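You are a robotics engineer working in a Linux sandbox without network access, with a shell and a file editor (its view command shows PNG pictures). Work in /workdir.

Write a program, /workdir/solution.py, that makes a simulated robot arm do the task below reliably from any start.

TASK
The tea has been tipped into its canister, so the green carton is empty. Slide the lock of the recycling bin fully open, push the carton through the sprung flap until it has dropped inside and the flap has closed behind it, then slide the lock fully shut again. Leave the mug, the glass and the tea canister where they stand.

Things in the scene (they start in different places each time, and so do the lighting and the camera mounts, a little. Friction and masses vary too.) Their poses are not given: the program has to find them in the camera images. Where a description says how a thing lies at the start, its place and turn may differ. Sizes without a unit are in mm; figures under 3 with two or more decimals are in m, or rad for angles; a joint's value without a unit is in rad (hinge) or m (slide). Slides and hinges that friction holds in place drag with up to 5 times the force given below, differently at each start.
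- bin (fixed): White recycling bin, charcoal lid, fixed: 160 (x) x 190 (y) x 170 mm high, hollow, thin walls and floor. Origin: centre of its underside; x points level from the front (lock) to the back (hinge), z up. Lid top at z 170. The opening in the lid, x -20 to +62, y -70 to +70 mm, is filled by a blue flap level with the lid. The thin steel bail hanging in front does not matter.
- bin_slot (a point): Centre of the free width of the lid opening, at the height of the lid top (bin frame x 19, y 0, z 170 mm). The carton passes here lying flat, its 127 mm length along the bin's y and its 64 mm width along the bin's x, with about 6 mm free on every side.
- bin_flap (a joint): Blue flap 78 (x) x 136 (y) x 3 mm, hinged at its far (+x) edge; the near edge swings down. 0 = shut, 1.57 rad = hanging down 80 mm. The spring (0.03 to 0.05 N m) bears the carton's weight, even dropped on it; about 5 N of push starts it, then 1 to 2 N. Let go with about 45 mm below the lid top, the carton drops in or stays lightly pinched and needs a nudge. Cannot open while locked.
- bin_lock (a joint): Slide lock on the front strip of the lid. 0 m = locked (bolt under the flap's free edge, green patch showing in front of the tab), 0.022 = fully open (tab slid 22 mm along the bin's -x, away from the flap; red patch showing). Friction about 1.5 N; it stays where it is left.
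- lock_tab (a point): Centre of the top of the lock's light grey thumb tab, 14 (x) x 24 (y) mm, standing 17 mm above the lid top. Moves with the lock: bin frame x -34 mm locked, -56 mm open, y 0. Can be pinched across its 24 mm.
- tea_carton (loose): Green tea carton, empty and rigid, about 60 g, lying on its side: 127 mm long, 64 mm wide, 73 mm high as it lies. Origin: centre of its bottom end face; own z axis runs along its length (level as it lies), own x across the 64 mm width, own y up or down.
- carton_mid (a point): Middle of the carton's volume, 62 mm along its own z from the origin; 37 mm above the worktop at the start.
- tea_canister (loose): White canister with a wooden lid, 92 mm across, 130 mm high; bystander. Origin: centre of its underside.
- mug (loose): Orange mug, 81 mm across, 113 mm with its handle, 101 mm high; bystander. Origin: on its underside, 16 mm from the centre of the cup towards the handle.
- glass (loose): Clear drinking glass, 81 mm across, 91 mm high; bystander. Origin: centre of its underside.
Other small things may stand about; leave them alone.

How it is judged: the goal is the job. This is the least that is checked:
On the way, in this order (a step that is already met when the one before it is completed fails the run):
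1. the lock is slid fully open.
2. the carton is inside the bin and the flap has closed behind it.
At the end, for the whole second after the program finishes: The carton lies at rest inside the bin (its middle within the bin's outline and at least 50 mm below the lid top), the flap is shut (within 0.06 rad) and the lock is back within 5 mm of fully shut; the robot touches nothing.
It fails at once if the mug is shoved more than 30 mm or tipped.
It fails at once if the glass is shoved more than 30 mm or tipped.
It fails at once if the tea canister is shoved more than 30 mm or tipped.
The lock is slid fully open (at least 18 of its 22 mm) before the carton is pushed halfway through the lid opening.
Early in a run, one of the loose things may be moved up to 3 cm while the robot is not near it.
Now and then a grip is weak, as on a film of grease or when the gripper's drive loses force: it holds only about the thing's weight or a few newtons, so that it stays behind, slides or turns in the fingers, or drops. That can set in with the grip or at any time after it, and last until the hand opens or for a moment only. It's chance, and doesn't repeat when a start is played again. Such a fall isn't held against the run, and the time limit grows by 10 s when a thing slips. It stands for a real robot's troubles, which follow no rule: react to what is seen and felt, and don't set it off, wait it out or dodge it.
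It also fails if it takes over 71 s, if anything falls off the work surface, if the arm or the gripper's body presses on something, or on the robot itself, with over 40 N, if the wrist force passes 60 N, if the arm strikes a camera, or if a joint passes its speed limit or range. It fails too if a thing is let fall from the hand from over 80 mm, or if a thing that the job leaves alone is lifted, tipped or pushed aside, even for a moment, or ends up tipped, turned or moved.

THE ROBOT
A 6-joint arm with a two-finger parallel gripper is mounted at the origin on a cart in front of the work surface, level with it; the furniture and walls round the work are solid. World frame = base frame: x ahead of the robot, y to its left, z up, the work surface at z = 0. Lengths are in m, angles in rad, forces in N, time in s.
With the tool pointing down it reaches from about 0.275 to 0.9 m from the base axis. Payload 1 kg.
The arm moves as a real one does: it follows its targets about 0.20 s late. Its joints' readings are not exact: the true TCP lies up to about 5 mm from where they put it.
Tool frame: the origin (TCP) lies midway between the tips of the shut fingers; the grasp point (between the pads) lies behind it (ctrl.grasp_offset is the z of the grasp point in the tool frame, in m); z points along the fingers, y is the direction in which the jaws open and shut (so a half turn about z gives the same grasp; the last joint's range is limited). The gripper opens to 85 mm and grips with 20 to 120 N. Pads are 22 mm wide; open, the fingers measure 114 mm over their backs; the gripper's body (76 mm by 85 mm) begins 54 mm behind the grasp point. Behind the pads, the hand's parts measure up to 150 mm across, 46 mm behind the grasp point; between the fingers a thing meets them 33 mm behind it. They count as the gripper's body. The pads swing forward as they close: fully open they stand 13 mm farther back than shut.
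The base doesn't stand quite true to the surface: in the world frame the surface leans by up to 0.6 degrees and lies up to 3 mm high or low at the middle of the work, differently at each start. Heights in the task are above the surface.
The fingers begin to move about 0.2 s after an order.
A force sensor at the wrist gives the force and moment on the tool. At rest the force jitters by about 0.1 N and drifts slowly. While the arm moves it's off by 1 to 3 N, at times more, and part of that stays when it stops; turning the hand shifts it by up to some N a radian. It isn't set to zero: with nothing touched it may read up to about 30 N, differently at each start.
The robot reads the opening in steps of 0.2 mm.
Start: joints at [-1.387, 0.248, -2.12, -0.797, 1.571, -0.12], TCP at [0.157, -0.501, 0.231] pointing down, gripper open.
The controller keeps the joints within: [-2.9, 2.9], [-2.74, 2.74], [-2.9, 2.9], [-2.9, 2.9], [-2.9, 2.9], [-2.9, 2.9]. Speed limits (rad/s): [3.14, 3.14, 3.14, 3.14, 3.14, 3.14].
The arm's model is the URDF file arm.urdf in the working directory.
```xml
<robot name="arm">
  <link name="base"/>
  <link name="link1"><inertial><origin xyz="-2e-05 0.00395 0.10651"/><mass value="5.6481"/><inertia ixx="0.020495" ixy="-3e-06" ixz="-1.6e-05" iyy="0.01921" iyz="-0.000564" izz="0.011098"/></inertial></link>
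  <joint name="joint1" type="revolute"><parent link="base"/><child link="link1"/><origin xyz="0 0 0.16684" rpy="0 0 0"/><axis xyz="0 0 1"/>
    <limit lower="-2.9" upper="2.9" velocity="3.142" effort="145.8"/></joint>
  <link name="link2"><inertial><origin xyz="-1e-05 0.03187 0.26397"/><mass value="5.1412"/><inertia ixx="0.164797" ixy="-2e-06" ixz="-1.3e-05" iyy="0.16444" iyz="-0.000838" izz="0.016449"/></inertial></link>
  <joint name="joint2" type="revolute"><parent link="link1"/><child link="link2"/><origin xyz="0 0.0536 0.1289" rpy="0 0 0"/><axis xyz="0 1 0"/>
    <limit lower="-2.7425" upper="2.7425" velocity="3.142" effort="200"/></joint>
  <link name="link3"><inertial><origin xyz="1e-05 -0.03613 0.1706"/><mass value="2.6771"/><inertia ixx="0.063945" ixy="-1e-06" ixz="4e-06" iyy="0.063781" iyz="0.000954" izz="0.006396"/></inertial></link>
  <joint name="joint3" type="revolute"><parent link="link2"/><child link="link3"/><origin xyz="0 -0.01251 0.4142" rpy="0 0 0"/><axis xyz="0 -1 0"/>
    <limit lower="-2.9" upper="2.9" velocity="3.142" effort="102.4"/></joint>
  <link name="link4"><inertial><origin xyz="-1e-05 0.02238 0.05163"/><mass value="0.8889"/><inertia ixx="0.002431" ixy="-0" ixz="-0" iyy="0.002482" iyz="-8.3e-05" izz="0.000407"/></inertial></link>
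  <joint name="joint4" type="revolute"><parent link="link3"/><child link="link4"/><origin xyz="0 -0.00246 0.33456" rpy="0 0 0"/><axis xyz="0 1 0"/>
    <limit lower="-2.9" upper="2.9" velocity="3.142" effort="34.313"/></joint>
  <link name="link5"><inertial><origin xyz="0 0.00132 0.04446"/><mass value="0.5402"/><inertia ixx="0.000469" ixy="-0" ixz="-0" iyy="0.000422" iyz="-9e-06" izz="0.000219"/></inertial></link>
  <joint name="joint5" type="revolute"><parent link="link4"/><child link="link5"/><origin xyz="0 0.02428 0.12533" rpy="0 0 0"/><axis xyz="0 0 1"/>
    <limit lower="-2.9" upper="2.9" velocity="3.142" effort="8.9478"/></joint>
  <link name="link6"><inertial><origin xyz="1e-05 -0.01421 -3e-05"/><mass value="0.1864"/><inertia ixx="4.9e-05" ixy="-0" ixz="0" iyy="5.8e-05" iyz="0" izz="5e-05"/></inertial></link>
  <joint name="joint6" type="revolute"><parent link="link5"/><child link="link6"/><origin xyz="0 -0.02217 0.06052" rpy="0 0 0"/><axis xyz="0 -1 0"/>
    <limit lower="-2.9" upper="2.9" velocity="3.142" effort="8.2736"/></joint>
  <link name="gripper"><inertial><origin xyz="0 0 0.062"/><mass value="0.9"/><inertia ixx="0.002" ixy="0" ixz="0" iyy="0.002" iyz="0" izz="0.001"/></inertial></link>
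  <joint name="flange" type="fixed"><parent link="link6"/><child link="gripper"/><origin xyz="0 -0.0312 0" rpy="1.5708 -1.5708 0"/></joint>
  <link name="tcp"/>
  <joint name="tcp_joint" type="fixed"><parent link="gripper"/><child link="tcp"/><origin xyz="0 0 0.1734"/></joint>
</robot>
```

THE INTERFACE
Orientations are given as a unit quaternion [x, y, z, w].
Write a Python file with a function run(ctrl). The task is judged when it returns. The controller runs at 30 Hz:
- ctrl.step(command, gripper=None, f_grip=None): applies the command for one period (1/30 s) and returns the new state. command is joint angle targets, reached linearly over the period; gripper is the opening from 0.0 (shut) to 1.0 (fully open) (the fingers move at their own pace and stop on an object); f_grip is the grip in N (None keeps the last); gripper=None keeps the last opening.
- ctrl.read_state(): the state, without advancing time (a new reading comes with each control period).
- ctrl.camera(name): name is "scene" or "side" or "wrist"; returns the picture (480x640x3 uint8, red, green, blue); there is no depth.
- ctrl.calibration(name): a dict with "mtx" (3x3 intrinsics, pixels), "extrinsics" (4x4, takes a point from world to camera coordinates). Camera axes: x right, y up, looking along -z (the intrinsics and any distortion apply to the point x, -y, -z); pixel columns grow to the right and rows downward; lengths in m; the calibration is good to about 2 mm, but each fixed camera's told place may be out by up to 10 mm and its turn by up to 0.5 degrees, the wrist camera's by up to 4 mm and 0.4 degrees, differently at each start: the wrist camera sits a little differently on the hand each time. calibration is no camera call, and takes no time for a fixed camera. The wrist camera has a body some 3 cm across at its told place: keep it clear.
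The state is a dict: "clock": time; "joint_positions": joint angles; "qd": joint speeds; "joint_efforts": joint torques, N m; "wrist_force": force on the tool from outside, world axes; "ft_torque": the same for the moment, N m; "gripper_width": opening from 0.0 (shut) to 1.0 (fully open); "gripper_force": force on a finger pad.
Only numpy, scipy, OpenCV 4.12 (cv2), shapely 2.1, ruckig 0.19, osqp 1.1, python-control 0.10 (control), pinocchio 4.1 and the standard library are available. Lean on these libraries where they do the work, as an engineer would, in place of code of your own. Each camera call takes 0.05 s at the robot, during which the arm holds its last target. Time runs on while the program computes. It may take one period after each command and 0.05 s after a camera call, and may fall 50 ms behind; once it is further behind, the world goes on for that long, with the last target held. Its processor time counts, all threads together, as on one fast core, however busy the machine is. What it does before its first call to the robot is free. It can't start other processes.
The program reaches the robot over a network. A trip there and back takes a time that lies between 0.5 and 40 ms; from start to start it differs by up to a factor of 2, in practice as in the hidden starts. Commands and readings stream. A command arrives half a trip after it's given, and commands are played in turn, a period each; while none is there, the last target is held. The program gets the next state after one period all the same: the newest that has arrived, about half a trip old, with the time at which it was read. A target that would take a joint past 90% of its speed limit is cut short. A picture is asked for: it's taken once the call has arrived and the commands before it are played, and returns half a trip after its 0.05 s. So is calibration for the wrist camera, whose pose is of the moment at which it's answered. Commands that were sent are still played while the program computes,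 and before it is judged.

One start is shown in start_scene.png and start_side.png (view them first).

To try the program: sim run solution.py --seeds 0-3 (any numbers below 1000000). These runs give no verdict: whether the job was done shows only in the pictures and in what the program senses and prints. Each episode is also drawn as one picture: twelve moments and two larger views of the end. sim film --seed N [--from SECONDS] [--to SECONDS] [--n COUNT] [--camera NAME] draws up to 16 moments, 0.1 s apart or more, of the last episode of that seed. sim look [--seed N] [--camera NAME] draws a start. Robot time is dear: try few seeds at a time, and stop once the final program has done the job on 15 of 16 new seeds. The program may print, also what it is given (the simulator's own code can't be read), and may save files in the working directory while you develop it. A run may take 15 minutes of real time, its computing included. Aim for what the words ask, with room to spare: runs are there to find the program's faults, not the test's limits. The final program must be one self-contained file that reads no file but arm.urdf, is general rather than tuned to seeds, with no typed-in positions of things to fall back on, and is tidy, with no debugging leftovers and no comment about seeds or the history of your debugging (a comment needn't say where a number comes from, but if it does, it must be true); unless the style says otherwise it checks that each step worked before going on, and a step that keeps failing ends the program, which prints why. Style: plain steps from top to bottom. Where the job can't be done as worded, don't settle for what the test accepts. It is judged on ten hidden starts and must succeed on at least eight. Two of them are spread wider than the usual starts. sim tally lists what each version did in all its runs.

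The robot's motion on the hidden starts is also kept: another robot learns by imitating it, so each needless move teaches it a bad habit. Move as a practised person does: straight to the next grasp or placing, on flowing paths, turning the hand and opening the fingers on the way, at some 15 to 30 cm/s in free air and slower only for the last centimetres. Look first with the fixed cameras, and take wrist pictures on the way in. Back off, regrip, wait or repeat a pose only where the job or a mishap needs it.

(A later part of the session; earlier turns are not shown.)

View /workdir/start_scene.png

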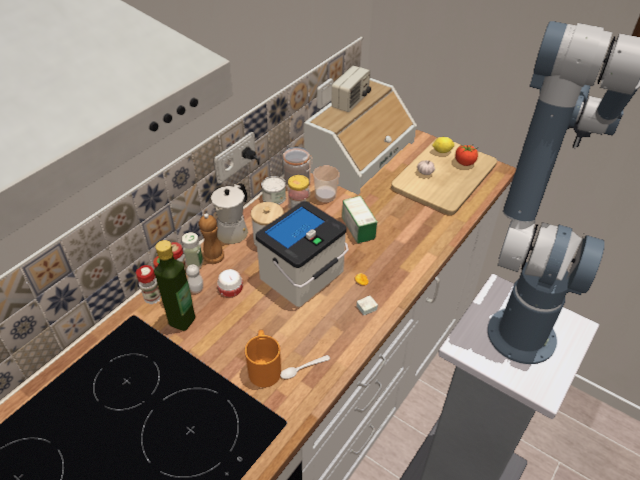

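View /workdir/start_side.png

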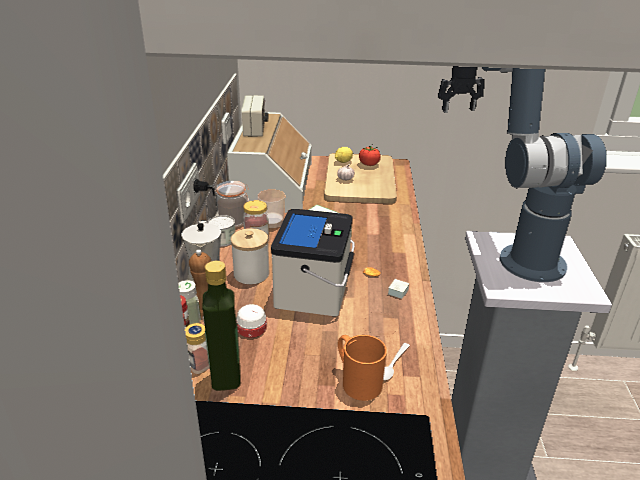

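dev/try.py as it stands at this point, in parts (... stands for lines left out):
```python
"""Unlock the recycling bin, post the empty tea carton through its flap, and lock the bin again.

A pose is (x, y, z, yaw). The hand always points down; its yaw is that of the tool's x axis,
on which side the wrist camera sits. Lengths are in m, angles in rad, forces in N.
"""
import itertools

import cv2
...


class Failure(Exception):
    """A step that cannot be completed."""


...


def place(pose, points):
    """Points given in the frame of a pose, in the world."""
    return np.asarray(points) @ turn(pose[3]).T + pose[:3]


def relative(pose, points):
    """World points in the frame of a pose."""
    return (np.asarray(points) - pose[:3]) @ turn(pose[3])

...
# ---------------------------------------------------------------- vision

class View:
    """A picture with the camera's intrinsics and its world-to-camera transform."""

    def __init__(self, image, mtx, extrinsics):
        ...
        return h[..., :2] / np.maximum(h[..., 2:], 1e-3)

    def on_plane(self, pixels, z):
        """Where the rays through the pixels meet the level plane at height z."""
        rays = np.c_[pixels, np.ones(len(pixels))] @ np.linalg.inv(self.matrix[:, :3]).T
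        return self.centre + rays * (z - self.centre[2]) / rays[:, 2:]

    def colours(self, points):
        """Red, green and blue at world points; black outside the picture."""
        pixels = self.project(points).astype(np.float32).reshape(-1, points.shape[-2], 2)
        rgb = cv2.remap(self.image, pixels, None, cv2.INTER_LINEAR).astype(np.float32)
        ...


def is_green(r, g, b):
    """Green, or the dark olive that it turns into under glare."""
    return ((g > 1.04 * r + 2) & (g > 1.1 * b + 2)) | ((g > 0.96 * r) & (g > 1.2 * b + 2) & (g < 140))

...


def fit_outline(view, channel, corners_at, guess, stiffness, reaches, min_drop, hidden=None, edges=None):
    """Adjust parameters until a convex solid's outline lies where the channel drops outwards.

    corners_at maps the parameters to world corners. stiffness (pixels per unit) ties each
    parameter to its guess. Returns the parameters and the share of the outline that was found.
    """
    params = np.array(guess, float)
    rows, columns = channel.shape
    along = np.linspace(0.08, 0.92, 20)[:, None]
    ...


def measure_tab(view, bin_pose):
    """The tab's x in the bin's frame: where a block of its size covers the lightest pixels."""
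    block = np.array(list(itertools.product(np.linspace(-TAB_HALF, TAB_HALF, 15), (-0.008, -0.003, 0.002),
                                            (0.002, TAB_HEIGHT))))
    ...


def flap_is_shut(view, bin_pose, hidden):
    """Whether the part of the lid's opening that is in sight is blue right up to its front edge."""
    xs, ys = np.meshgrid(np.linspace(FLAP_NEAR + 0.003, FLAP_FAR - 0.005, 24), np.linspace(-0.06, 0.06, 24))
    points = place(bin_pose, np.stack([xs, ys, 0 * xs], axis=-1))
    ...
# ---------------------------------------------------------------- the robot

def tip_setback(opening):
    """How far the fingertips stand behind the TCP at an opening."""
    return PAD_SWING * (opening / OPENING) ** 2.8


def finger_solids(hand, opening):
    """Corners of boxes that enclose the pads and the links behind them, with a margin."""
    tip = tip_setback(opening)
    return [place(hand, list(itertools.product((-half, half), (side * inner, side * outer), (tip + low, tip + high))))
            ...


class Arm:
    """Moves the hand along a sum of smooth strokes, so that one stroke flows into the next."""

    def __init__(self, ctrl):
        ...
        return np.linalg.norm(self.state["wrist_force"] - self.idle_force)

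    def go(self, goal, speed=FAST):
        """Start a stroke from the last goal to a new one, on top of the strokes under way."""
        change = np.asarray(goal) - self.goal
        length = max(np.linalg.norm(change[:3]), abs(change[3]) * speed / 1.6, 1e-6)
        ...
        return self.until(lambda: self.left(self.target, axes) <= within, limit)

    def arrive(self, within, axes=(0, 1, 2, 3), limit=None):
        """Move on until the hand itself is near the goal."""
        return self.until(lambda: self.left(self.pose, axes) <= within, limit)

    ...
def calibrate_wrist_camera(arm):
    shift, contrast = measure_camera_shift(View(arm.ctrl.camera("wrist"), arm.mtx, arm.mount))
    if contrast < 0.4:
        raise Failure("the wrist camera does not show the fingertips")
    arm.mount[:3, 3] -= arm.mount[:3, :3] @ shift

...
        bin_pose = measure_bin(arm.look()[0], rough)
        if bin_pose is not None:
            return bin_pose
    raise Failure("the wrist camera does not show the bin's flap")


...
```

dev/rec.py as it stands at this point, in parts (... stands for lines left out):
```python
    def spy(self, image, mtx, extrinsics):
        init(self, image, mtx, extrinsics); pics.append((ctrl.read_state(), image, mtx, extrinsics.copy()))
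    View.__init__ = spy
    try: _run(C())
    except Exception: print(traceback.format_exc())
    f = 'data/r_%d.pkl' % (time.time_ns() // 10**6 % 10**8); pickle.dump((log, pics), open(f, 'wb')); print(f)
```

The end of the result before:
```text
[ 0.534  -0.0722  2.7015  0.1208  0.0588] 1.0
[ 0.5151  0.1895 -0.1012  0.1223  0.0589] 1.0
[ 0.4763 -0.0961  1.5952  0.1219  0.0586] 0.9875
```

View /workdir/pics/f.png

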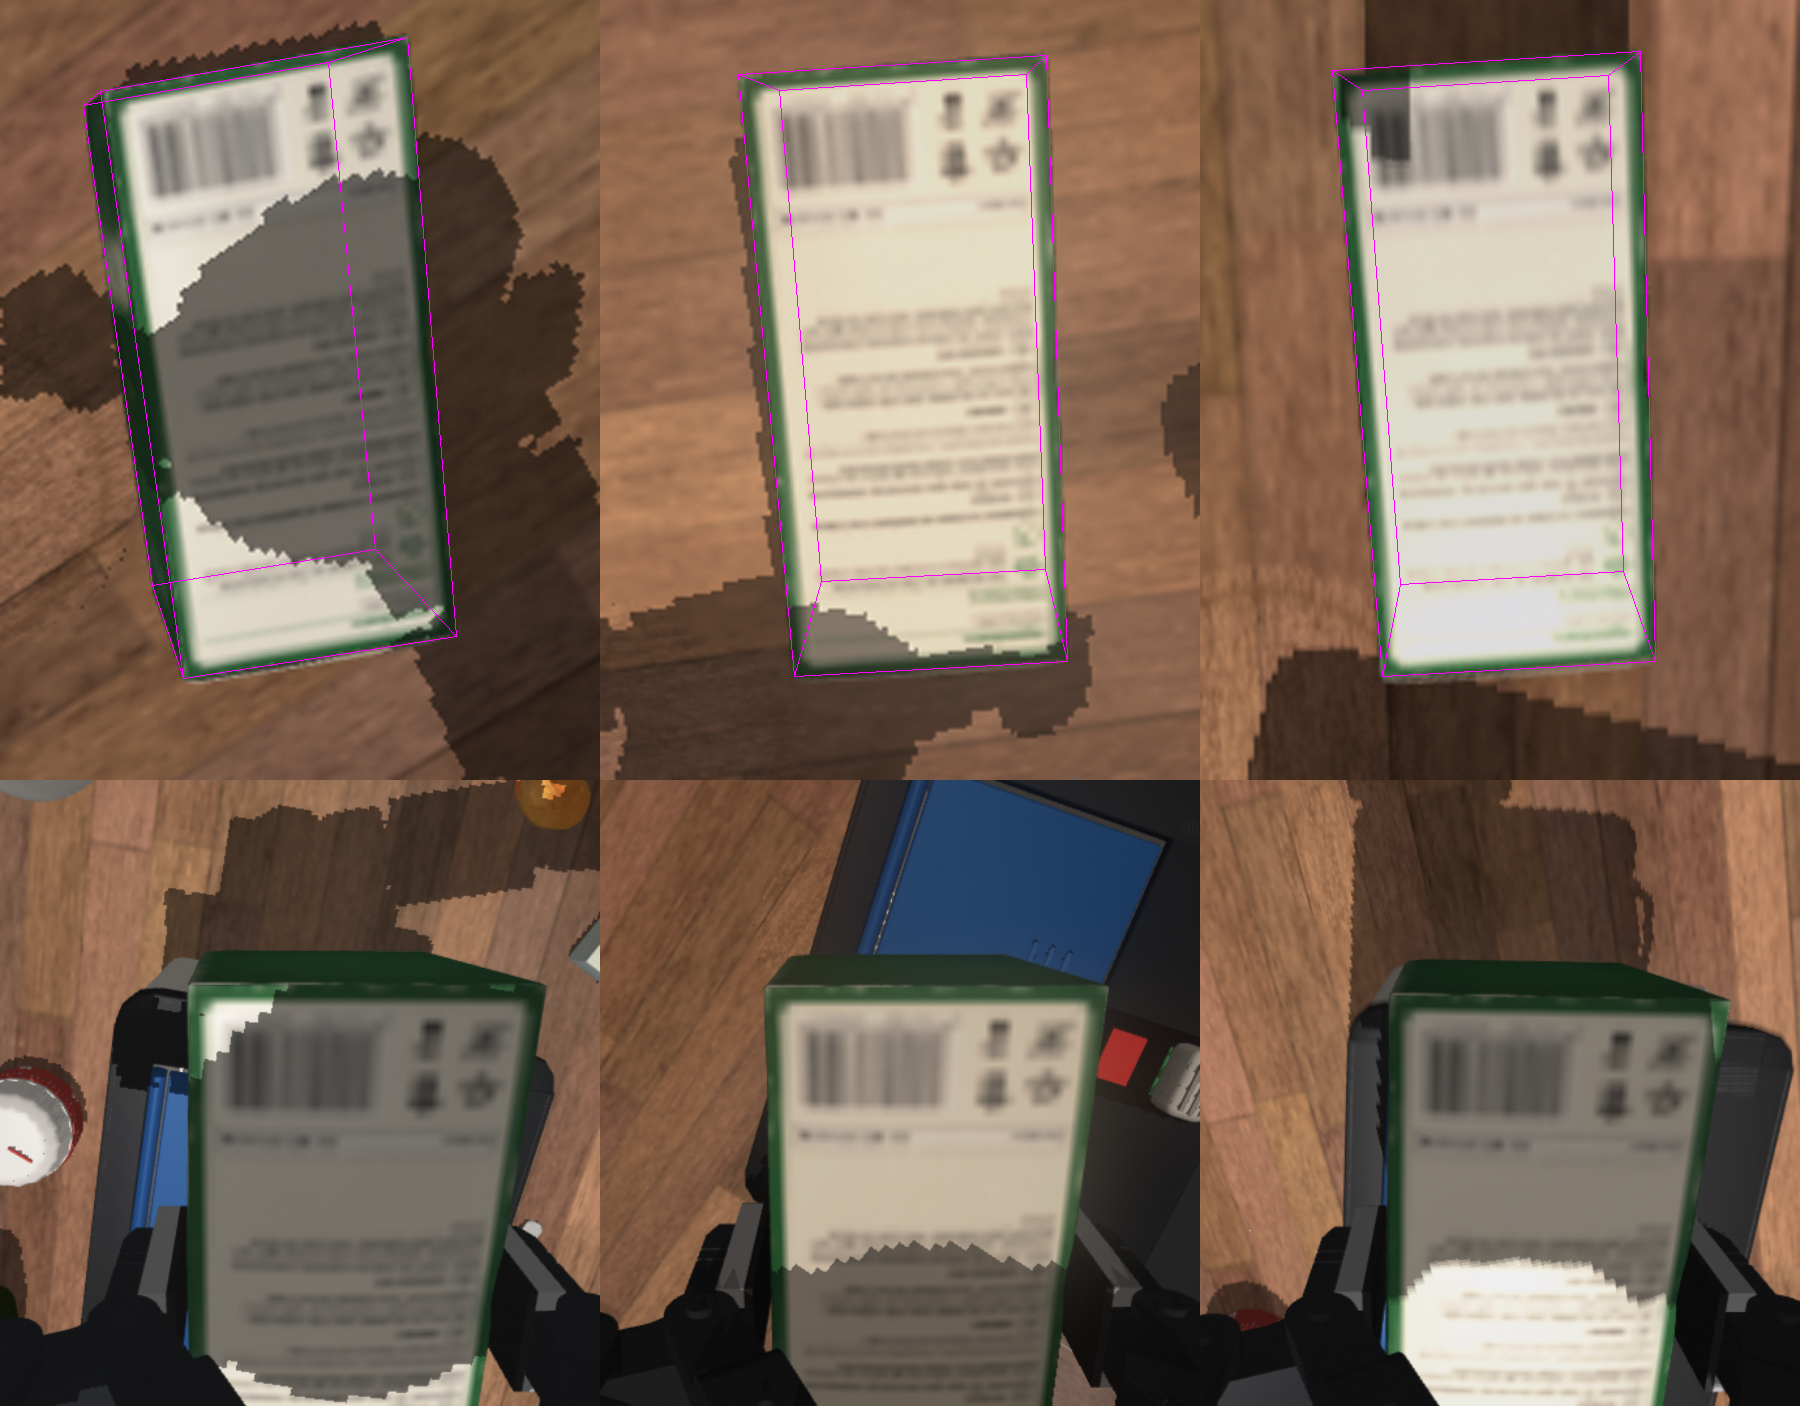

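```bash
cd /workdir; cat > solution.py <<'E'
"""Unlock the recycling bin, post the empty tea carton through its flap, and lock the bin again.

The scene camera gives rough poses, and the wrist camera refines them on the way in.
A pose is (x, y, z, yaw). The hand always points down; its yaw is that of the tool's x axis,
on which side the wrist camera sits. Lengths are in m, angles in rad, forces in N.
"""
import itertools
from typing import NamedTuple

import cv2
import numpy as np
import pinocchio as pin
import ruckig
from scipy.ndimage import map_coordinates
from scipy.optimize import least_squares
from shapely.geometry import MultiPoint, Point

cv2.setNumThreads(1)

# The bin. Its pose is that of the centre of the lid top.
BIN_SIZE = np.array([0.160, 0.190, 0.170])
FLAP_NEAR, FLAP_FAR, FLAP_HALF = -0.0187, 0.0587, 0.0676    # edges of the blue face
HINGE_BACK = 0.065
SLOT_X = 0.019
TAB_SHUT, TAB_OPEN, TAB_HALF, TAB_HEIGHT = -0.034, -0.056, 0.007, 0.017

# The carton's length, width and height: as it lies at the start, and in the other ways it can land.
CARTON_SIZES = np.array([[0.127, 0.064, 0.073], [0.127, 0.073, 0.064], [0.073, 0.064, 0.127]])
PRINT_INSET = np.array([0.005, 0.005, 0.002])    # its green outline is this much smaller
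WORK_AREA = ((0.28, 0.72), (-0.42, 0.42))        # the part of the worktop that is searched

# The hand.
OPENING, GRIP_FORCE = 0.085, 25
PAD_HALF, PAD_SWING = 0.011, 0.013
PAD_GAP, PAD_CORNER = 0.0429, 0.0085    # tool y of an open pad's face; tool x of its rounded corner in outline
KNUCKLE_HALF, CAMERA_RADIUS = 0.075, 0.02

# Motion.
PERIOD, PICTURE_TIME = 1 / 30, 0.05
FAST, NEAR, GENTLE = 0.28, 0.14, 0.07
GRIP_DEPTH = 0.019      # how far the pads reach down the carton's sides
TAB_JAWS = 0.028        # opening of the fingers astride the tab
LEVEL, HEIGHT, ALL = [0, 1, 3], [2], [0, 1, 2, 3]
TRIES = 4


class Failure(Exception):
    """A step that cannot be completed."""


class Dropped(Exception):
    """The carton has left the fingers."""


class Carton(NamedTuple):
    pose: np.ndarray    # of the centre of its top face
    size: np.ndarray


# ---------------------------------------------------------------- geometry

def turn(yaw):
    c, s = np.cos(yaw), np.sin(yaw)
    return np.array([[c, -s, 0], [s, c, 0], [0, 0, 1]])


def place(pose, points):
    """Points given in the frame of a pose, in the world."""
    return np.asarray(points) @ turn(pose[3]).T + pose[:3]


def relative(pose, points):
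    """World points in the frame of a pose."""
    return (np.asarray(points) - pose[:3]) @ turn(pose[3])


def lattice(*axes):
    return np.array(list(itertools.product(*axes)), float)


def level_grid(xs, ys, z):
    return np.stack(np.broadcast_arrays(xs[:, None], ys[None, :], z), axis=-1)


def box(size):
    """Corners of a box that hangs below the centre of its top face; the odd ones are on top."""
    return lattice((-0.5, 0.5), (-0.5, 0.5), (-1, 0)) * size


def around(pose, radius):
    return [(pose[0] - radius, pose[0] + radius), (pose[1] - radius, pose[1] + radius)]


def nearest_half_turn(yaw, to):
    return to + (yaw - to + np.pi / 2) % np.pi - np.pi / 2


def tip_setback(opening):
    """How far the fingertips stand behind the TCP at an opening."""
    return PAD_SWING * (opening / OPENING) ** 2.8


def finger_solids(hand, opening):
    """Corners of boxes that enclose the pads and the links behind them, with a margin."""
    tip = np.array([0, 0, tip_setback(opening)])
    pad = lattice((-0.013, 0.013), (opening / 2 - 0.002, opening / 2 + 0.017), (-0.002, 0.04))
    links = lattice((-0.021, 0.021), (-KNUCKLE_HALF, KNUCKLE_HALF), (0.04, 0.075))
    return [place(hand, corners + tip) for corners in (pad, pad * [1, -1, 1], links)]


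def held_corners(size, hold):
    """Corners of the carton in the hand's frame. hold: its top's centre along x and z, and its pitch."""
    return box(size) @ pin.rpy.rpyToMatrix(0.0, hold[2], 0.0).T + [hold[0], 0, hold[1]]


# ---------------------------------------------------------------- vision

class View:
    """A picture with the camera's intrinsics and its world-to-camera transform."""

    def __init__(self, image, mtx, extrinsics):
        self.image = image
        self.matrix = mtx @ np.diag([1, -1, -1]) @ extrinsics[:3]
        self.centre = np.linalg.inv(extrinsics)[:3, 3]
        self.hand = None      # a wrist view has the hand's pose at the moment it was taken
        self.solids = []      # corners of known things that block the view

    def project(self, points):
        h = points @ self.matrix[:, :3].T + self.matrix[:, 3]
        return h[..., :2] / np.maximum(h[..., 2:], 1e-3)

    def on_plane(self, pixels, z):
        """Where the rays through the pixels meet the level plane at height z."""
        rays = np.c_[pixels, np.ones(len(pixels))] @ np.linalg.inv(self.matrix[:, :3]).T
        return self.centre + rays * (z - self.centre[2]) / rays[:, 2:]

    def colours(self, points):
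        """Red, green and blue at world points; black outside the picture."""
        pixels = self.project(points).astype(np.float32).reshape(-1, points.shape[-2], 2)
        rgb = cv2.remap(self.image, pixels, None, cv2.INTER_LINEAR).astype(np.float32)
        return np.moveaxis(rgb.reshape(points.shape), -1, 0)

    def in_sight(self, points, *solids):
        """Which world points are in the picture and covered by none of the known or given solids."""
        clear = np.ones(self.image.shape[:2], np.uint8)
        for corners in (*self.solids, *solids):
            pixels = np.clip(self.project(corners), -1e4, 1e4).round().astype(np.int32)
            cv2.fillConvexPoly(clear, cv2.convexHull(pixels), 0)
        pixels = self.project(points)
        return map_coordinates(clear, [pixels[..., 1], pixels[..., 0]], order=0) > 0

    def greenness(self):
        r, g, b = cv2.split(self.image.astype(np.float32))
        return (g - np.maximum(r, b)) / (g + np.maximum(r, b) + 20)


def sample(channel, pixels):
    return map_coordinates(channel, [pixels[..., 1], pixels[..., 0]], order=1, mode="nearest")


def is_blue(r, g, b):
    return (b > 1.35 * r) & (b > 1.15 * g) & (b > r + 25)


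def is_green(r, g, b):
    """Green, or the dark olive that it turns into under glare."""
    return ((g > 1.04 * r + 2) & (g > 1.1 * b + 2)) | ((g > 0.96 * r) & (g > 1.2 * b + 2) & (g < 140))


def is_pale(r, g, b):
    return (g > 0.88 * r) & (b > 0.72 * r) & (b < 1.2 * r) & (g > 45)


def fit_outline(view, channel, min_drop, corners_at, guess, stiffness, reaches, edges=None):
    """Adjust parameters until a convex solid's outline lies where the channel drops outwards.

    corners_at maps the parameters to world corners. stiffness (pixels per unit) ties each parameter
    to its guess. reaches are the search widths in pixels, one for each round.
    Returns the parameters and the share of the outline in sight that was found.
    """
    params = np.array(guess, float)
    along = np.linspace(0.08, 0.92, 20)[:, None]
    for reach in reaches:
        corners = view.project(corners_at(params))
        hull = cv2.convexHull(corners.astype(np.float32), returnPoints=False)[:, 0]
        first, second = np.array(edges or list(zip(hull, np.roll(hull, -1)))).T

        def outline(p):
            c = corners_at(p)
            return (c[first, None] * (1 - along) + c[second, None] * along).reshape(-1, 3)

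        points = view.project(outline(params))
        normals = np.repeat((corners[second] - corners[first])[:, ::-1] * [1, -1], len(along), axis=0)
        normals /= np.linalg.norm(normals, axis=1, keepdims=True) + 1e-9
        normals *= np.sign(np.sum(normals * (points - corners.mean(0)), axis=1, keepdims=True))

        # Along each normal, find the centre of the steepest drop.
        offsets = np.arange(-reach - 2, reach + 2.1, 0.5)
        profile = sample(channel, points[:, None] + normals[:, None] * offsets[:, None])
        drop = profile[:, :-4] - profile[:, 4:]
        window = drop[:, 2:-2].argmax(1)[:, None] + np.arange(5)
        peak = np.take_along_axis(drop, window, axis=1)
        weight = np.maximum(peak - 0.5 * peak[:, 2:3], 1e-9)
        found = points + normals * np.average(offsets[window + 2], axis=1, weights=weight)[:, None]
        in_sight = view.in_sight(outline(params))
        used = in_sight & (peak[:, 2] > min_drop)
        if used.sum() < 20:
            return params, 0.0

        def misfit(p):
            return np.r_[np.sum((view.project(outline(p)) - found) * normals, 1)[used], (p - guess) * stiffness]

        result = least_squares(misfit, params, loss="cauchy", f_scale=reach / 4, x_scale="jac", max_nfev=8)
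        params = result.x
    return params, np.sum(np.abs(result.fun[:used.sum()]) < 0.7 * reaches[-1]) / in_sight.sum()


def measure_camera_shift(view):
    """How far the wrist camera sits from its told place, and the contrast found, from the open pads' outline.

    The view is in the tool frame. The pads are darker than what lies behind them.
    """
    edges = (((0.006, PAD_GAP, 0), (-0.006, PAD_GAP, 0), (0, -1, 0)),
             ((-PAD_HALF, PAD_GAP, -0.005), (-PAD_HALF, PAD_GAP, -0.022), (-1, 0, 0)),
             ((PAD_CORNER, PAD_GAP + 0.001, 0), (PAD_CORNER, PAD_GAP + 0.006, 0), (1, 0, 0)))
    points, normals = [], []
    for side, edge in itertools.product((-1, 1), edges):
        start, end, outward = np.array(edge) * [1, side, 1]
        line = np.linspace(start, end, 8) - [0, 0, PAD_SWING]
        first, last, beside = view.project(np.array([line[0], line[-1], line[0] + 0.001 * outward]))
        normal = (last - first)[::-1] * [1, -1] / np.linalg.norm(last - first)
        points.extend(line)
        normals.extend([normal * np.sign(normal @ (beside - first))] * len(line))
    light = np.log(cv2.GaussianBlur(view.image[..., 0].astype(np.float32), (0, 0), 0.8) + 20)
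    shift = np.zeros(3)
    for step, count, spread in ((0.0008, 8, 1.6), (0.0002, 4, 1.0)):
        trials = shift + step * lattice(*[range(-count, count + 1)] * 3)
        pixels, out = view.project(np.array(points) - trials[:, None]), spread * np.array(normals)
        contrast = np.tanh(1.5 * (sample(light, pixels + out) - sample(light, pixels - out))).mean(1)
        shift = trials[contrast.argmax()]
    return shift, contrast.max()


def spot_bin(view, lid_z):
    """Rough pose of the bin, or None: a blue patch of the flap's size with the lock's green patch in front."""
    blue = is_blue(*cv2.split(view.image.astype(np.float32))).astype(np.uint8)
    blue = cv2.morphologyEx(blue, cv2.MORPH_CLOSE, np.ones((5, 5), np.uint8))
    contours = cv2.findContours(blue, cv2.RETR_EXTERNAL, cv2.CHAIN_APPROX_SIMPLE)[0]
    patch = lattice(TAB_OPEN + np.linspace(-0.007, 0.007, 9), np.linspace(-0.009, 0.009, 9), [0])
    for contour in sorted(contours, key=cv2.contourArea, reverse=True)[:5]:
        centre, sides, angle = cv2.minAreaRect(view.on_plane(contour[:, 0], lid_z)[:, :2].astype(np.float32))
        if abs(min(sides) - (HINGE_BACK - FLAP_NEAR)) < 0.018 and abs(max(sides) - 2 * FLAP_HALF) < 0.022:
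            across = np.radians(angle) + (np.pi / 2 if sides[0] > sides[1] else 0)
            poses = [np.r_[place(np.r_[centre, lid_z, yaw], [-(FLAP_NEAR + HINGE_BACK) / 2, 0, 0]), yaw]
                     for yaw in (nearest_half_turn(across, 0), nearest_half_turn(across, np.pi))]
            return max(poses, key=lambda pose: is_green(*view.colours(place(pose, patch))).mean())
    return None


def measure_bin(view, lid_z):
    """Pose of the bin from the flap's three free edges in a wrist view, or None."""
    guess = spot_bin(view, lid_z)
    if guess is None:
        return None
    flap = lattice((FLAP_NEAR, FLAP_FAR), (-FLAP_HALF, FLAP_HALF), [0])
    blueness = view.image[..., 2].astype(np.float32) - view.image[..., 0]
    pose, share = fit_outline(view, blueness, 15, lambda p: place(p, flap), guess, 0, (10, 3),
                              edges=[(0, 1), (0, 2), (1, 3)])
    return pose if share > 0.75 else None


def measure_tab(view, bin_pose):
    """The tab's x in the bin's frame: where a block of its size covers the lightest pixels."""
    block = lattice(np.linspace(-TAB_HALF, TAB_HALF, 15), (-0.005, 0, 0.005), (0.002, TAB_HEIGHT))
    xs = np.arange(TAB_OPEN - 0.004, TAB_SHUT + 0.004, 0.0005)
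    lightness = np.log(view.colours(place(bin_pose, block + xs[:, None, None] * [1, 0, 0])).min(0) + 10)
    return xs[lightness.mean(1).argmax()]


def flap_is_shut(view, bin_pose):
    """Whether the part of the lid's opening that is in sight is blue right up to its front edge."""
    points = place(bin_pose, level_grid(np.linspace(FLAP_NEAR + 0.003, FLAP_FAR - 0.005, 20),
                                        np.linspace(-0.06, 0.06, 24), 0.0))
    blue = is_blue(*view.colours(points))[view.in_sight(points)]
    return blue.size > 100 and blue.mean() > 0.97


def spot_carton(view, area, size, top_z, *solids):
    """The best match of the carton's silhouette within an area: a score (about 1 if in full view), and the carton."""
    cell, half = 0.005, 27
    xs, ys = (np.arange(low - half * cell, high + half * cell, cell) for low, high in area)
    grid = level_grid(xs, ys, top_z)
    r, g, b = view.colours(grid)
    known = view.in_sight(grid, *solids).astype(np.float32)
    green = is_green(r, g, b) * known
    pale = is_pale(r, g, b) * (known - green)
    inside, outside = 1.2 * green + 0.6 * pale - (known - green - pale), green + 0.3 * pale
    contrast = cv2.morphologyEx(np.log(r + 30), cv2.MORPH_GRADIENT, np.ones((3, 3), np.uint8))
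    edge = np.minimum(contrast / 0.4, 1) * known
    centre = np.r_[np.mean(area, axis=1), top_z]
    matches = []
    for yaw in np.arange(0, np.pi, np.pi / 18):
        corners = view.on_plane(view.project(place(np.r_[centre, yaw], box(size - PRINT_INSET))), top_z)
        cells = ((corners - centre)[:, 1::-1] / cell + half).round().astype(np.int32)
        blank = np.zeros((2 * half + 1,) * 2, np.float32)
        whole = cv2.fillConvexPoly(blank.copy(), cv2.convexHull(cells), 1)
        rim = cv2.polylines(blank, [cv2.convexHull(cells[1::2].copy())], True, 1)
        ring = cv2.dilate(whole, np.ones((7, 7), np.uint8)) - whole
        within, beside, greens = (cv2.matchTemplate(image, shape, cv2.TM_CCORR) / whole.sum()
                                  for image, shape in ((inside, whole), (outside, ring), (green, whole)))
        outlined = cv2.matchTemplate(edge, rim, cv2.TM_CCORR) / rim.sum()
        score = (within - beside + 0.6 * outlined) * np.minimum(greens / 0.03, 1)
        i, j = np.unravel_index(score.argmax(), score.shape)
        matches.append((score[i, j], Carton(np.array([xs[i + half], ys[j + half], top_z, yaw]), size)))
    return best_of(matches)


def best_of(matches):
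    return max(matches, key=lambda match: match[0])


def spot_carton_on_worktop(view, bin_pose, size):
    """Like spot_carton, over the whole work area."""
    top_z = bin_pose[2] - BIN_SIZE[2] + size[2]
    bin_solid = place(bin_pose, box(BIN_SIZE + [0.006, 0.006, 0]))
    rough = spot_carton(view, WORK_AREA, size, top_z, bin_solid)[1]
    return spot_carton(view, around(rough.pose, 0.04), size, top_z, bin_solid)


def measure_carton(view, rough, radius, z_stiffness):
    """The carton near a rough pose from its outline in a wrist view: the share of it that was found, and the carton."""
    score, guess = spot_carton(view, around(rough.pose, radius), rough.size, rough.pose[2])
    if score < 0.4:
        return 0.0, rough
    pose, share = fit_outline(view, view.greenness(), 0.06, lambda p: place(p, box(rough.size - PRINT_INSET)),
                              guess.pose, np.array([0, 0, z_stiffness, 0]), (16, 6, 3))
    return share, Carton(pose, rough.size)


def measure_hold(view, size, expected):
    """How the carton sits in the fingers (see held_corners), or None if it is far from what is expected."""
    hold, share = fit_outline(view, view.greenness(), 0.06,
                              lambda p: place(view.hand, held_corners(size - PRINT_INSET, p)),
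                              expected, np.array([20, 20, 2]), (30, 10, 5))
    return hold if share > 0.55 else None


# ---------------------------------------------------------------- the robot

class Arm:
    """Moves the hand along a sum of smooth strokes, so that one stroke flows into the next."""

    def __init__(self, ctrl):
        self.ctrl = ctrl
        self.model = pin.buildModelFromUrdf("arm.urdf")
        self.data = self.model.createData()
        self.tcp = self.model.getFrameId("tcp")
        self.state = ctrl.read_state()
        self.joints = self.state["joint_positions"].copy()
        self.pose = self.pose_at(self.joints)    # where the hand is
        self.target = self.pose.copy()           # what is commanded now
        self.goal = self.pose.copy()             # where the strokes under way end
        self.strokes = []
        self.jaws = OPENING
        self.held_width = None
        self.idle_force = self.state["wrist_force"].copy()
        told = ctrl.calibration("wrist")
        self.mtx, self.mount = told["mtx"], told["extrinsics"] @ self.tool_at(self.joints)

    def tool_at(self, joints):
        pin.framesForwardKinematics(self.model, self.data, joints)
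        return self.data.oMf[self.tcp].homogeneous

    def pose_at(self, joints):
        tool = self.tool_at(joints)
        return np.r_[tool[:3, 3], nearest_half_turn(np.arctan2(tool[1, 0], tool[0, 0]), joints[0] - joints[5])]

    def joints_for(self, pose):
        joints, rotation = self.joints, turn(pose[3]) @ np.diag([1, -1, -1])
        for _ in range(3):
            tool = self.tool_at(joints)
            error = np.r_[pose[:3] - tool[:3, 3], pin.log3(rotation @ tool[:3, :3].T)]
            jacobian = pin.computeFrameJacobian(self.model, self.data, joints, self.tcp, pin.LOCAL_WORLD_ALIGNED)
            joints = joints + np.linalg.solve(jacobian, error)
        return joints

    @property
    def opening(self):
        return self.state["gripper_width"] * OPENING

    def tare(self):
        self.idle_force = self.state["wrist_force"].copy()

    def go(self, goal, speed=FAST):
        """Start a stroke from the last goal to a new one, on top of the strokes under way."""
        change = goal - self.goal
        length = max(np.linalg.norm(change[:3]), abs(change[3]) * 0.2, 1e-6)
        request, profile = ruckig.InputParameter(1), ruckig.Trajectory(1)
        request.current_position, request.target_position = [0.0], [length]
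        request.max_velocity, request.max_acceleration, request.max_jerk = [speed], [0.9], [6.0]
        ruckig.Ruckig(1).calculate(request, profile)
        self.strokes.append((change / length, length, profile, 0.0))
        self.goal = self.goal + change

    def go_level(self, goal, speed=FAST):
        self.go(np.r_[goal[:2], self.goal[2], goal[3]], speed)

    def go_height(self, z, speed=FAST):
        self.go(np.r_[self.goal[:2], z, self.goal[3]], speed)

    def step(self):
        self.strokes = [(direction, length, profile, time + PERIOD)
                        for direction, length, profile, time in self.strokes if time + PERIOD < profile.duration]
        self.target = self.goal - sum(direction * (length - profile.at_time(time)[0][0])
                                      for direction, length, profile, time in self.strokes)
        self.joints = self.joints_for(self.target)
        self.state = self.ctrl.step(self.joints, gripper=self.jaws / OPENING, f_grip=GRIP_FORCE)
        self.pose = self.pose_at(self.state["joint_positions"])
        if self.held_width and self.opening < self.held_width - 0.008:
            raise Dropped

    def until(self, done, limit=np.inf, patience=0.9):
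        """Move on until done() holds or the strokes are long over. At the force limit, halt and return False."""
        while not done() and patience > 0:
            self.step()
            patience -= 0 if self.strokes else PERIOD
            if np.linalg.norm(self.state["wrist_force"] - self.idle_force) > limit:
                self.goal, self.strokes = self.pose.copy(), []
                return False
        return True

    def left(self, pose, axes=ALL):
        """Distance from a pose to the goal; a turn counts by how far it moves the carton's ends."""
        return np.linalg.norm(((self.goal - pose) * [1, 1, 1, 0.07])[axes])

    def flow(self, within=0.0, axes=ALL, limit=np.inf):
        """Move on until the command, which leads the hand, is near the goal."""
        return self.until(lambda: self.left(self.target, axes) <= within, limit)

    def arrive(self, within, axes=ALL, limit=np.inf, patience=0.9):
        """Move on until the hand itself is near the goal."""
        return self.until(lambda: self.left(self.pose, axes) <= within, limit, patience)

    def look(self):
        """A wrist view, placed by the joint readings from just before and after the picture."""
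        before = self.ctrl.read_state()
        image = self.ctrl.camera("wrist")
        after = self.ctrl.read_state()
        share = 1 - PICTURE_TIME / max(after["clock"] - before["clock"], PICTURE_TIME)
        joints = before["joint_positions"] * (1 - share) + after["joint_positions"] * share
        view = View(image, self.mtx, self.mount @ np.linalg.inv(self.tool_at(joints)))
        view.hand = self.pose_at(joints)
        view.solids = finger_solids(view.hand, before["gripper_width"] * OPENING)
        return view

    def survey(self):
        told = self.ctrl.calibration("scene")
        return View(self.ctrl.camera("scene"), told["mtx"], told["extrinsics"])


def hand_yaws(arm, along, position):
    """The yaws along a line that the last joint can reach at a position, the least turn first."""
    bearing = np.arctan2(position[1], position[0])
    yaws = nearest_half_turn(along, bearing) + np.pi * np.array([-1, 0, 1])
    return sorted(yaws[np.abs(yaws - bearing) < 2.6], key=lambda yaw: abs(yaw - arm.goal[3]))


def at_bin(arm, bin_pose, x, z):
    """The hand's pose on the bin's centre line, with the jaws opening along that line."""
    return np.r_[place(bin_pose, [x, 0, z]), hand_yaws(arm, bin_pose[3] + np.pi / 2, bin_pose)[0]]


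def jaws_for(carton):
    return min(carton.size[1] + 0.013, OPENING)


def plan_grasp(arm, view, carton, bin_pose):
    """The grasp across the carton that best keeps the hand and its camera clear of the bin and other things."""
    pose, size = carton
    cell = 0.003
    axis = np.arange(-0.12, 0.1201, cell)
    worktop = place(pose, level_grid(axis, axis, -size[2]))
    r, g, b = view.colours(worktop)
    not_wood = is_pale(r, g, b) | (r > 3 * b + 20)
    taken = not_wood & view.in_sight(worktop, place(pose, box(size + 0.008) + [0, 0, 0.004]))
    taken = cv2.morphologyEx(taken.astype(np.uint8), cv2.MORPH_OPEN, np.ones((3, 3), np.uint8))
    room = cell * cv2.distanceTransform(1 - taken, cv2.DIST_L2, 5)
    bin_outline = MultiPoint(place(bin_pose, box(BIN_SIZE))[:, :2]).convex_hull
    reach = KNUCKLE_HALF - (OPENING - jaws_for(carton)) / 2
    camera = np.linalg.inv(arm.mount)[:3, 3] * [1, -1, -1]
    options = []
    for along, across in lattice(np.linspace(-0.2, 0.2, 7) * size[0], (-0.003, 0, 0.003)):
        knuckles = lattice((-0.015, 0.015), (-reach, reach), [0]) + [along, across, 0]
        to_things = sample(room, (knuckles[:, 1::-1] - axis[0]) / cell).min()
        to_bin = bin_outline.distance(MultiPoint(place(pose, knuckles)[:, :2]).convex_hull)
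        position = place(pose, [along, across, -GRIP_DEPTH - tip_setback(size[1])])
        for yaw in hand_yaws(arm, pose[3], position):
            grasp = np.r_[position, yaw]
            to_camera = bin_outline.distance(Point(place(grasp, camera)[:2])) - CAMERA_RADIUS
            lack = 2 * max(0.012 - to_bin, 0) + 5 * max(0.005 - to_camera, 0) + max(0.012 - to_things, 0)
            effort = 0.1 * abs(along) + 0.4 * abs(across) + 0.01 * abs(yaw - arm.goal[3])
            options.append((-effort - (lack if pose[2] < bin_pose[2] else 0), grasp))
    return best_of(options)[1]


# ---------------------------------------------------------------- the steps

def calibrate_wrist_camera(arm):
    shift, contrast = measure_camera_shift(View(arm.ctrl.camera("wrist"), arm.mtx, arm.mount))
    if contrast < 0.4:
        raise Failure("the wrist camera does not show the fingertips")
    arm.mount[:3, 3] -= arm.mount[:3, :3] @ shift


def find_bin_and_carton(arm):
    """Rough poses from the scene camera. A carton that it cannot see is sought in the bin's blind spot."""
    view = arm.survey()
    bin_pose = spot_bin(view, BIN_SIZE[2])
    if bin_pose is None:
        raise Failure("the scene camera does not show the bin's flap")
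    score, carton = spot_carton_on_worktop(view, bin_pose, CARTON_SIZES[0])
    if score < 0.25:
        behind = view.on_plane(view.project(bin_pose[None, :3]), 0.0)[0]
        carton = Carton(np.r_[behind[:2], carton.pose[2], arm.goal[3]], carton.size)
    return bin_pose, carton


def approach_bin(arm, rough):
    """Travel to the lock and measure the bin on the way down."""
    arm.jaws = TAB_JAWS
    arm.go(at_bin(arm, rough, TAB_SHUT, 0.10))
    arm.flow(0.03)
    arm.go_height(rough[2] + 0.045, NEAR)
    for within in (0.025, 0.01, 0.002):
        arm.arrive(within, LEVEL)
        bin_pose = measure_bin(arm.look(), rough[2])
        if bin_pose is not None:
            return bin_pose
    raise Failure("the wrist camera does not show the bin's flap")


def slide_lock(arm, bin_pose, tab, end):
    """Lower the fingers astride the tab, push it to an end stop with a pad, and check it while lifting off."""
    direction = np.sign(end - tab)
    slack = TAB_JAWS / 2 - TAB_HALF
    low = 0.006
    arm.jaws = TAB_JAWS
    for attempt in range(TRIES):
        arm.go_level(at_bin(arm, bin_pose, tab, low))
        arm.flow(0.010, LEVEL)
        arm.until(lambda: abs(arm.opening - TAB_JAWS) < 0.012)
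        arm.tare()
        arm.go_height(bin_pose[2] + low, 0.10)
        if arm.flow(0.004, limit=12):
            arm.go(at_bin(arm, bin_pose, end + direction * (slack + 0.0015 * (1 + attempt)), low), 0.05)
            arm.arrive(0.001, limit=13 + 3 * attempt, patience=0.35)
            arm.go_level(at_bin(arm, bin_pose, end, low))
        arm.go_height(bin_pose[2] + 0.075)
        arm.arrive(0.035, HEIGHT)
        tab = measure_tab(arm.look(), bin_pose)
        if abs(tab - end) < 0.002:
            return
    raise Failure(f"the lock stays {1000 * abs(tab - end):.0f} mm from the end of its travel")


def pick_up(arm, bin_pose, rough):
    """Travel over the carton, measure it on the way in, and grip it. Returns the carton, or None."""
    arm.jaws = jaws_for(rough)
    hover = max(bin_pose[2] + 0.075, rough.pose[2] + 0.13)
    arm.go(np.r_[rough.pose[:2], hover, hand_yaws(arm, rough.pose[3], rough.pose)[0]])
    arm.flow(0.025)
    arm.go_height(hover - 0.04, GENTLE)
    carton = None
    for within in (0.03, 0.008, 0.002):
        arm.arrive(within, LEVEL)
        view = arm.look()
        share, seen = measure_carton(view, carton or rough, 0.08, 500)
        if share > 0.6:
            carton, grasp = seen, plan_grasp(arm, view, seen, bin_pose)
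            arm.go_level(grasp)
            if arm.left(view.hand, LEVEL) < 0.075:
                break
    if carton is None:
        return None
    arm.flow(0.015, LEVEL)
    arm.tare()
    arm.go_height(grasp[2] + 0.02, 0.22)
    if not arm.flow(0.02, limit=15):
        return None
    arm.go_height(grasp[2], GENTLE)
    if not arm.arrive(0.006, limit=15):
        return None
    arm.jaws = 0
    arm.until(lambda: arm.opening < carton.size[1] + 0.001)
    arm.held_width = carton.size[1]
    return carton


def let_go(arm, carton):
    arm.held_width, arm.jaws = None, jaws_for(carton)
    arm.until(lambda: arm.opening > carton.size[1] + 0.003)


def post(arm, bin_pose, carton):
    """Carry the carton to the slot, push it in until the fingertips are just above the lid, and let go.

    Returns whether it went in that far. One that has turned in the fingers is set down on the flap instead.
    """
    size = carton.size
    hold = np.r_[relative(arm.goal, carton.pose[:3])[[0, 2]], 0]
    touching = bin_pose[2] + size[2] - hold[1]

    def over_slot():
        slot = at_bin(arm, bin_pose, SLOT_X, 0)
        return np.r_[place(slot, [-held_corners(size, hold)[:, 0].mean(), 0, 0]), slot[3]]

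    arm.go_height(touching + TAB_HEIGHT + 0.018)
    arm.flow(0.05 if carton.pose[2] < bin_pose[2] else 0.01)
    arm.go_level(over_slot())
    arm.arrive(0.06)
    measured = measure_hold(arm.look(), size, hold)
    level = measured is not None and abs(measured[2]) < 0.1
    if level:
        hold = measured
        arm.go_level(over_slot())
    arm.flow(0.008)
    arm.tare()
    arm.go_height(bin_pose[2] + 0.005 - tip_setback(size[1]) if level else touching + 0.01, GENTLE)
    pushed = arm.arrive(0.005, limit=14) and level
    measured = measure_hold(arm.look(), size, hold)
    let_go(arm, carton)
    return pushed and measured is not None and measured[1] < hold[1] + 0.01


def see_it_in(arm, bin_pose):
    """Lift clear of the slot, and nudge the carton on until the flap is seen shut behind it."""
    for depth in (0.025, 0.035, 0.042, None):
        arm.go_height(bin_pose[2] + 0.05)
        arm.arrive(0.03, HEIGHT)
        arm.jaws = TAB_JAWS
        for within in (0.012, 0.002):
            arm.arrive(within, HEIGHT)
            if flap_is_shut(arm.look(), bin_pose):
                return True
        if depth:
            arm.jaws = 0
            arm.until(lambda: arm.opening < 0.05)
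            arm.tare()
            arm.go(at_bin(arm, bin_pose, SLOT_X, -depth), 0.10)
            arm.arrive(0.012, limit=12)
    return False


def find_again(arm, bin_pose):
    """After a mishap, rise and seek the carton on the worktop and on the lid, however it lies. None if unseen."""
    arm.held_width = None
    arm.go_height(bin_pose[2] + 0.17)
    arm.arrive(0.06, HEIGHT)
    arm.jaws = OPENING
    arm.arrive(0.002)
    view = arm.look()
    worktop_z = bin_pose[2] - BIN_SIZE[2]
    guesses = [Carton(np.r_[view.hand[:2], worktop_z + size[2], 0], size) for size in CARTON_SIZES]
    matches = [measure_carton(view, guess, 0.15, 500) for guess in guesses]
    if np.linalg.norm(view.hand[:2] - bin_pose[:2]) < 0.2:
        guesses = [Carton(bin_pose + [0, 0, size[2] - sunk, 0], size)
                   for size in CARTON_SIZES[:2] for sunk in (0, 0.025, 0.05)]
        on_lid = [measure_carton(view, guess, 0.09, 50) for guess in guesses]
        matches += [(share, carton) for share, carton in on_lid if carton.pose[2] > bin_pose[2] - 0.02]
    share, carton = best_of(matches)
    if share > 0.6:
        return carton
    view = arm.survey()
    score, carton = best_of([spot_carton_on_worktop(view, bin_pose, size) for size in CARTON_SIZES])
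    return carton if score > 0.45 else None


def bin_the_carton(arm, bin_pose, carton):
    """Pick the carton up and post it; after a slip or a miss, find it again and start over."""
    offered = False    # whether it was last held over the slot
    for _ in range(TRIES):
        try:
            carton = pick_up(arm, bin_pose, carton)
            if carton is not None:
                offered = True
                if post(arm, bin_pose, carton) and see_it_in(arm, bin_pose):
                    return
        except Dropped:
            offered = np.linalg.norm(relative(bin_pose, arm.pose[:3])[:2] - [SLOT_X, 0]) < 0.02
        carton = find_again(arm, bin_pose)
        sunk = carton is not None and abs(carton.pose[2] - bin_pose[2]) < 0.03
        if sunk or (carton is None and offered):
            arm.go_level(at_bin(arm, bin_pose, SLOT_X, 0))
            if see_it_in(arm, bin_pose):
                return
            raise Failure("the carton is stuck in the flap")
        if carton is None:
            raise Failure("the carton is nowhere to be seen")
    raise Failure(f"the carton is not in the bin after {TRIES} tries")


def run(ctrl):
    arm = Arm(ctrl)
    try:
        calibrate_wrist_camera(arm)
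        rough_bin, carton = find_bin_and_carton(arm)
        bin_pose = approach_bin(arm, rough_bin)
        carton.pose[:3] += bin_pose[:3] - rough_bin[:3]    # the scene camera's error is alike for both
        slide_lock(arm, bin_pose, TAB_SHUT, TAB_OPEN)
        bin_the_carton(arm, bin_pose, carton)
        slide_lock(arm, bin_pose, TAB_OPEN, TAB_SHUT)
        print("Done: the carton is in the bin, and the bin is locked.")
    except Failure as reason:
        print(f"Stopped: {reason}.")
    arm.arrive(0.003)
E
python3 - <<'E'
s=open('/workdir/dev/rec.py').read()
s=s.replace("    try: _run(C())","""    def trace(name):
        fn = globals()[name]
        def w(*a, **k):
            r = fn(*a, **k)
            print('%5.2f' % ctrl.read_state()['clock'], name, str(r).replace('array', '').replace('np.float64', '').replace('\\n', ' ')); return r
        globals()[name] = w
    for n in 'measure_camera_shift find_bin_and_carton measure_bin measure_tab measure_carton plan_grasp measure_hold flap_is_shut post find_again'.split(): trace(n)
    fo = fit_outline
    def fo2(*a, **k):
        r = fo(*a, **k)
        if len(r[0]) == 3: print('      hold fit', r[0], round(r[1], 2), 'expected', a[4])
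        return r
    globals()['fit_outline'] = fo2
    try: _run(C())""")
open('/workdir/dev/rec.py','w').write(s)
E
cat solution.py dev/rec.py > dev/try.py; sim run dev/try.py --seeds 0-2
```

```text
seed 0: ran (5.75 s, 0.12 s of it while the program computed)
  peaks (forces smoothed over 0.04 s; joint_speed as a share of its limit): {'wrist_N': 1.27, 'joint_speed': 0.29}
  printed:
     0.10 measure_camera_shift (([ 0.0034, -0.0012,  0.0004]), np.float32(0.7801381))
     0.23 find_bin_and_carton (([0.5383, 0.2971, 0.17  , 0.0001]), Carton(pose=([ 0.51 , -0.045,  0.073,  2.618]), size=([0.127, 0.064, 0.073])))
     3.78 measure_bin None
     3.90 measure_bin None
     4.08 measure_bin None
    Stopped: the wrist camera does not show the bin's flap.
    data/r_20159304.pkl
seed 1: stopped at 3.40 s: the force at the wrist passed 60 N (3.4 s, 0.06 s of it while the program computed)
  peaks (forces smoothed over 0.04 s; joint_speed as a share of its limit): {'wrist_N': 61.67, 'joint_speed': 0.25}
  printed:
     0.05 measure_camera_shift (([0.0026, 0.0028, 0.    ]), np.float32(0.77654934))
     0.17 find_bin_and_carton (([0.4725, 0.0036, 0.17  , 0.3146]), Carton(pose=([0.49 , 0.215, 0.073, 0.   ]), size=([0.127, 0.064, 0.073])))
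     2.65 measure_bin [ 0.4826  0.0042 -0.1816  0.3001]
seed 2: ran (18.61 s, 0.16 s of it while the program computed)
  peaks (forces smoothed over 0.04 s; joint_speed as a share of its limit): {'wrist_N': 12.4, 'joint_speed': 0.34}
  printed:
     0.11 measure_camera_shift (([ 0.0042, -0.0004, -0.001 ]), np.float32(0.8831768))
     0.22 find_bin_and_carton (([ 0.4799,  0.2094,  0.17  , -0.2971]), Carton(pose=([ 0.45  , -0.07  ,  0.073 ,  1.5708]), size=([0.127, 0.064, 0.073])))
     3.43 measure_bin None
     3.55 measure_bin None
     3.70 measure_bin [ 0.4923  0.1843  0.1693 -0.3032]
     6.28 measure_tab -0.056499999999999995
     7.77 measure_carton ((0.175), Carton(pose=([ 0.4724, -0.0951,  0.0723,  1.5708]), size=([0.127, 0.064, 0.073])))
     7.92 measure_carton ((1.0), Carton(pose=([ 0.4767, -0.096 ,  0.0725,  1.5961]), size=([0.127, 0.064, 0.073])))
     7.97 plan_grasp [ 0.4767 -0.096   0.0476 -1.5455]
          hold fit [0.0002 0.0218 0.0113] 1.0 expected [0.     0.0249 0.    ]
    11.66 measure_hold [0.0002 0.0218 0.0113]
          hold fit [0.0001 0.022  0.0095] 1.0 expected [0.0002 0.0218 0.0113]
    13.21 measure_hold [0.0001 0.022  0.0095]
    13.47 post True
    14.16 flap_is_shut True
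    17.01 measure_tab -0.035499999999999976
    Done: the carton is in the bin, and the bin is locked.
    data/r_20179033.pkl
seed 0 drawn, picture: /workdir/pics/film_13_0.png
seed 1 drawn, picture: /workdir/pics/film_13_1.png
seed 2 drawn, picture: /workdir/pics/film_13_2.png
3 run
```

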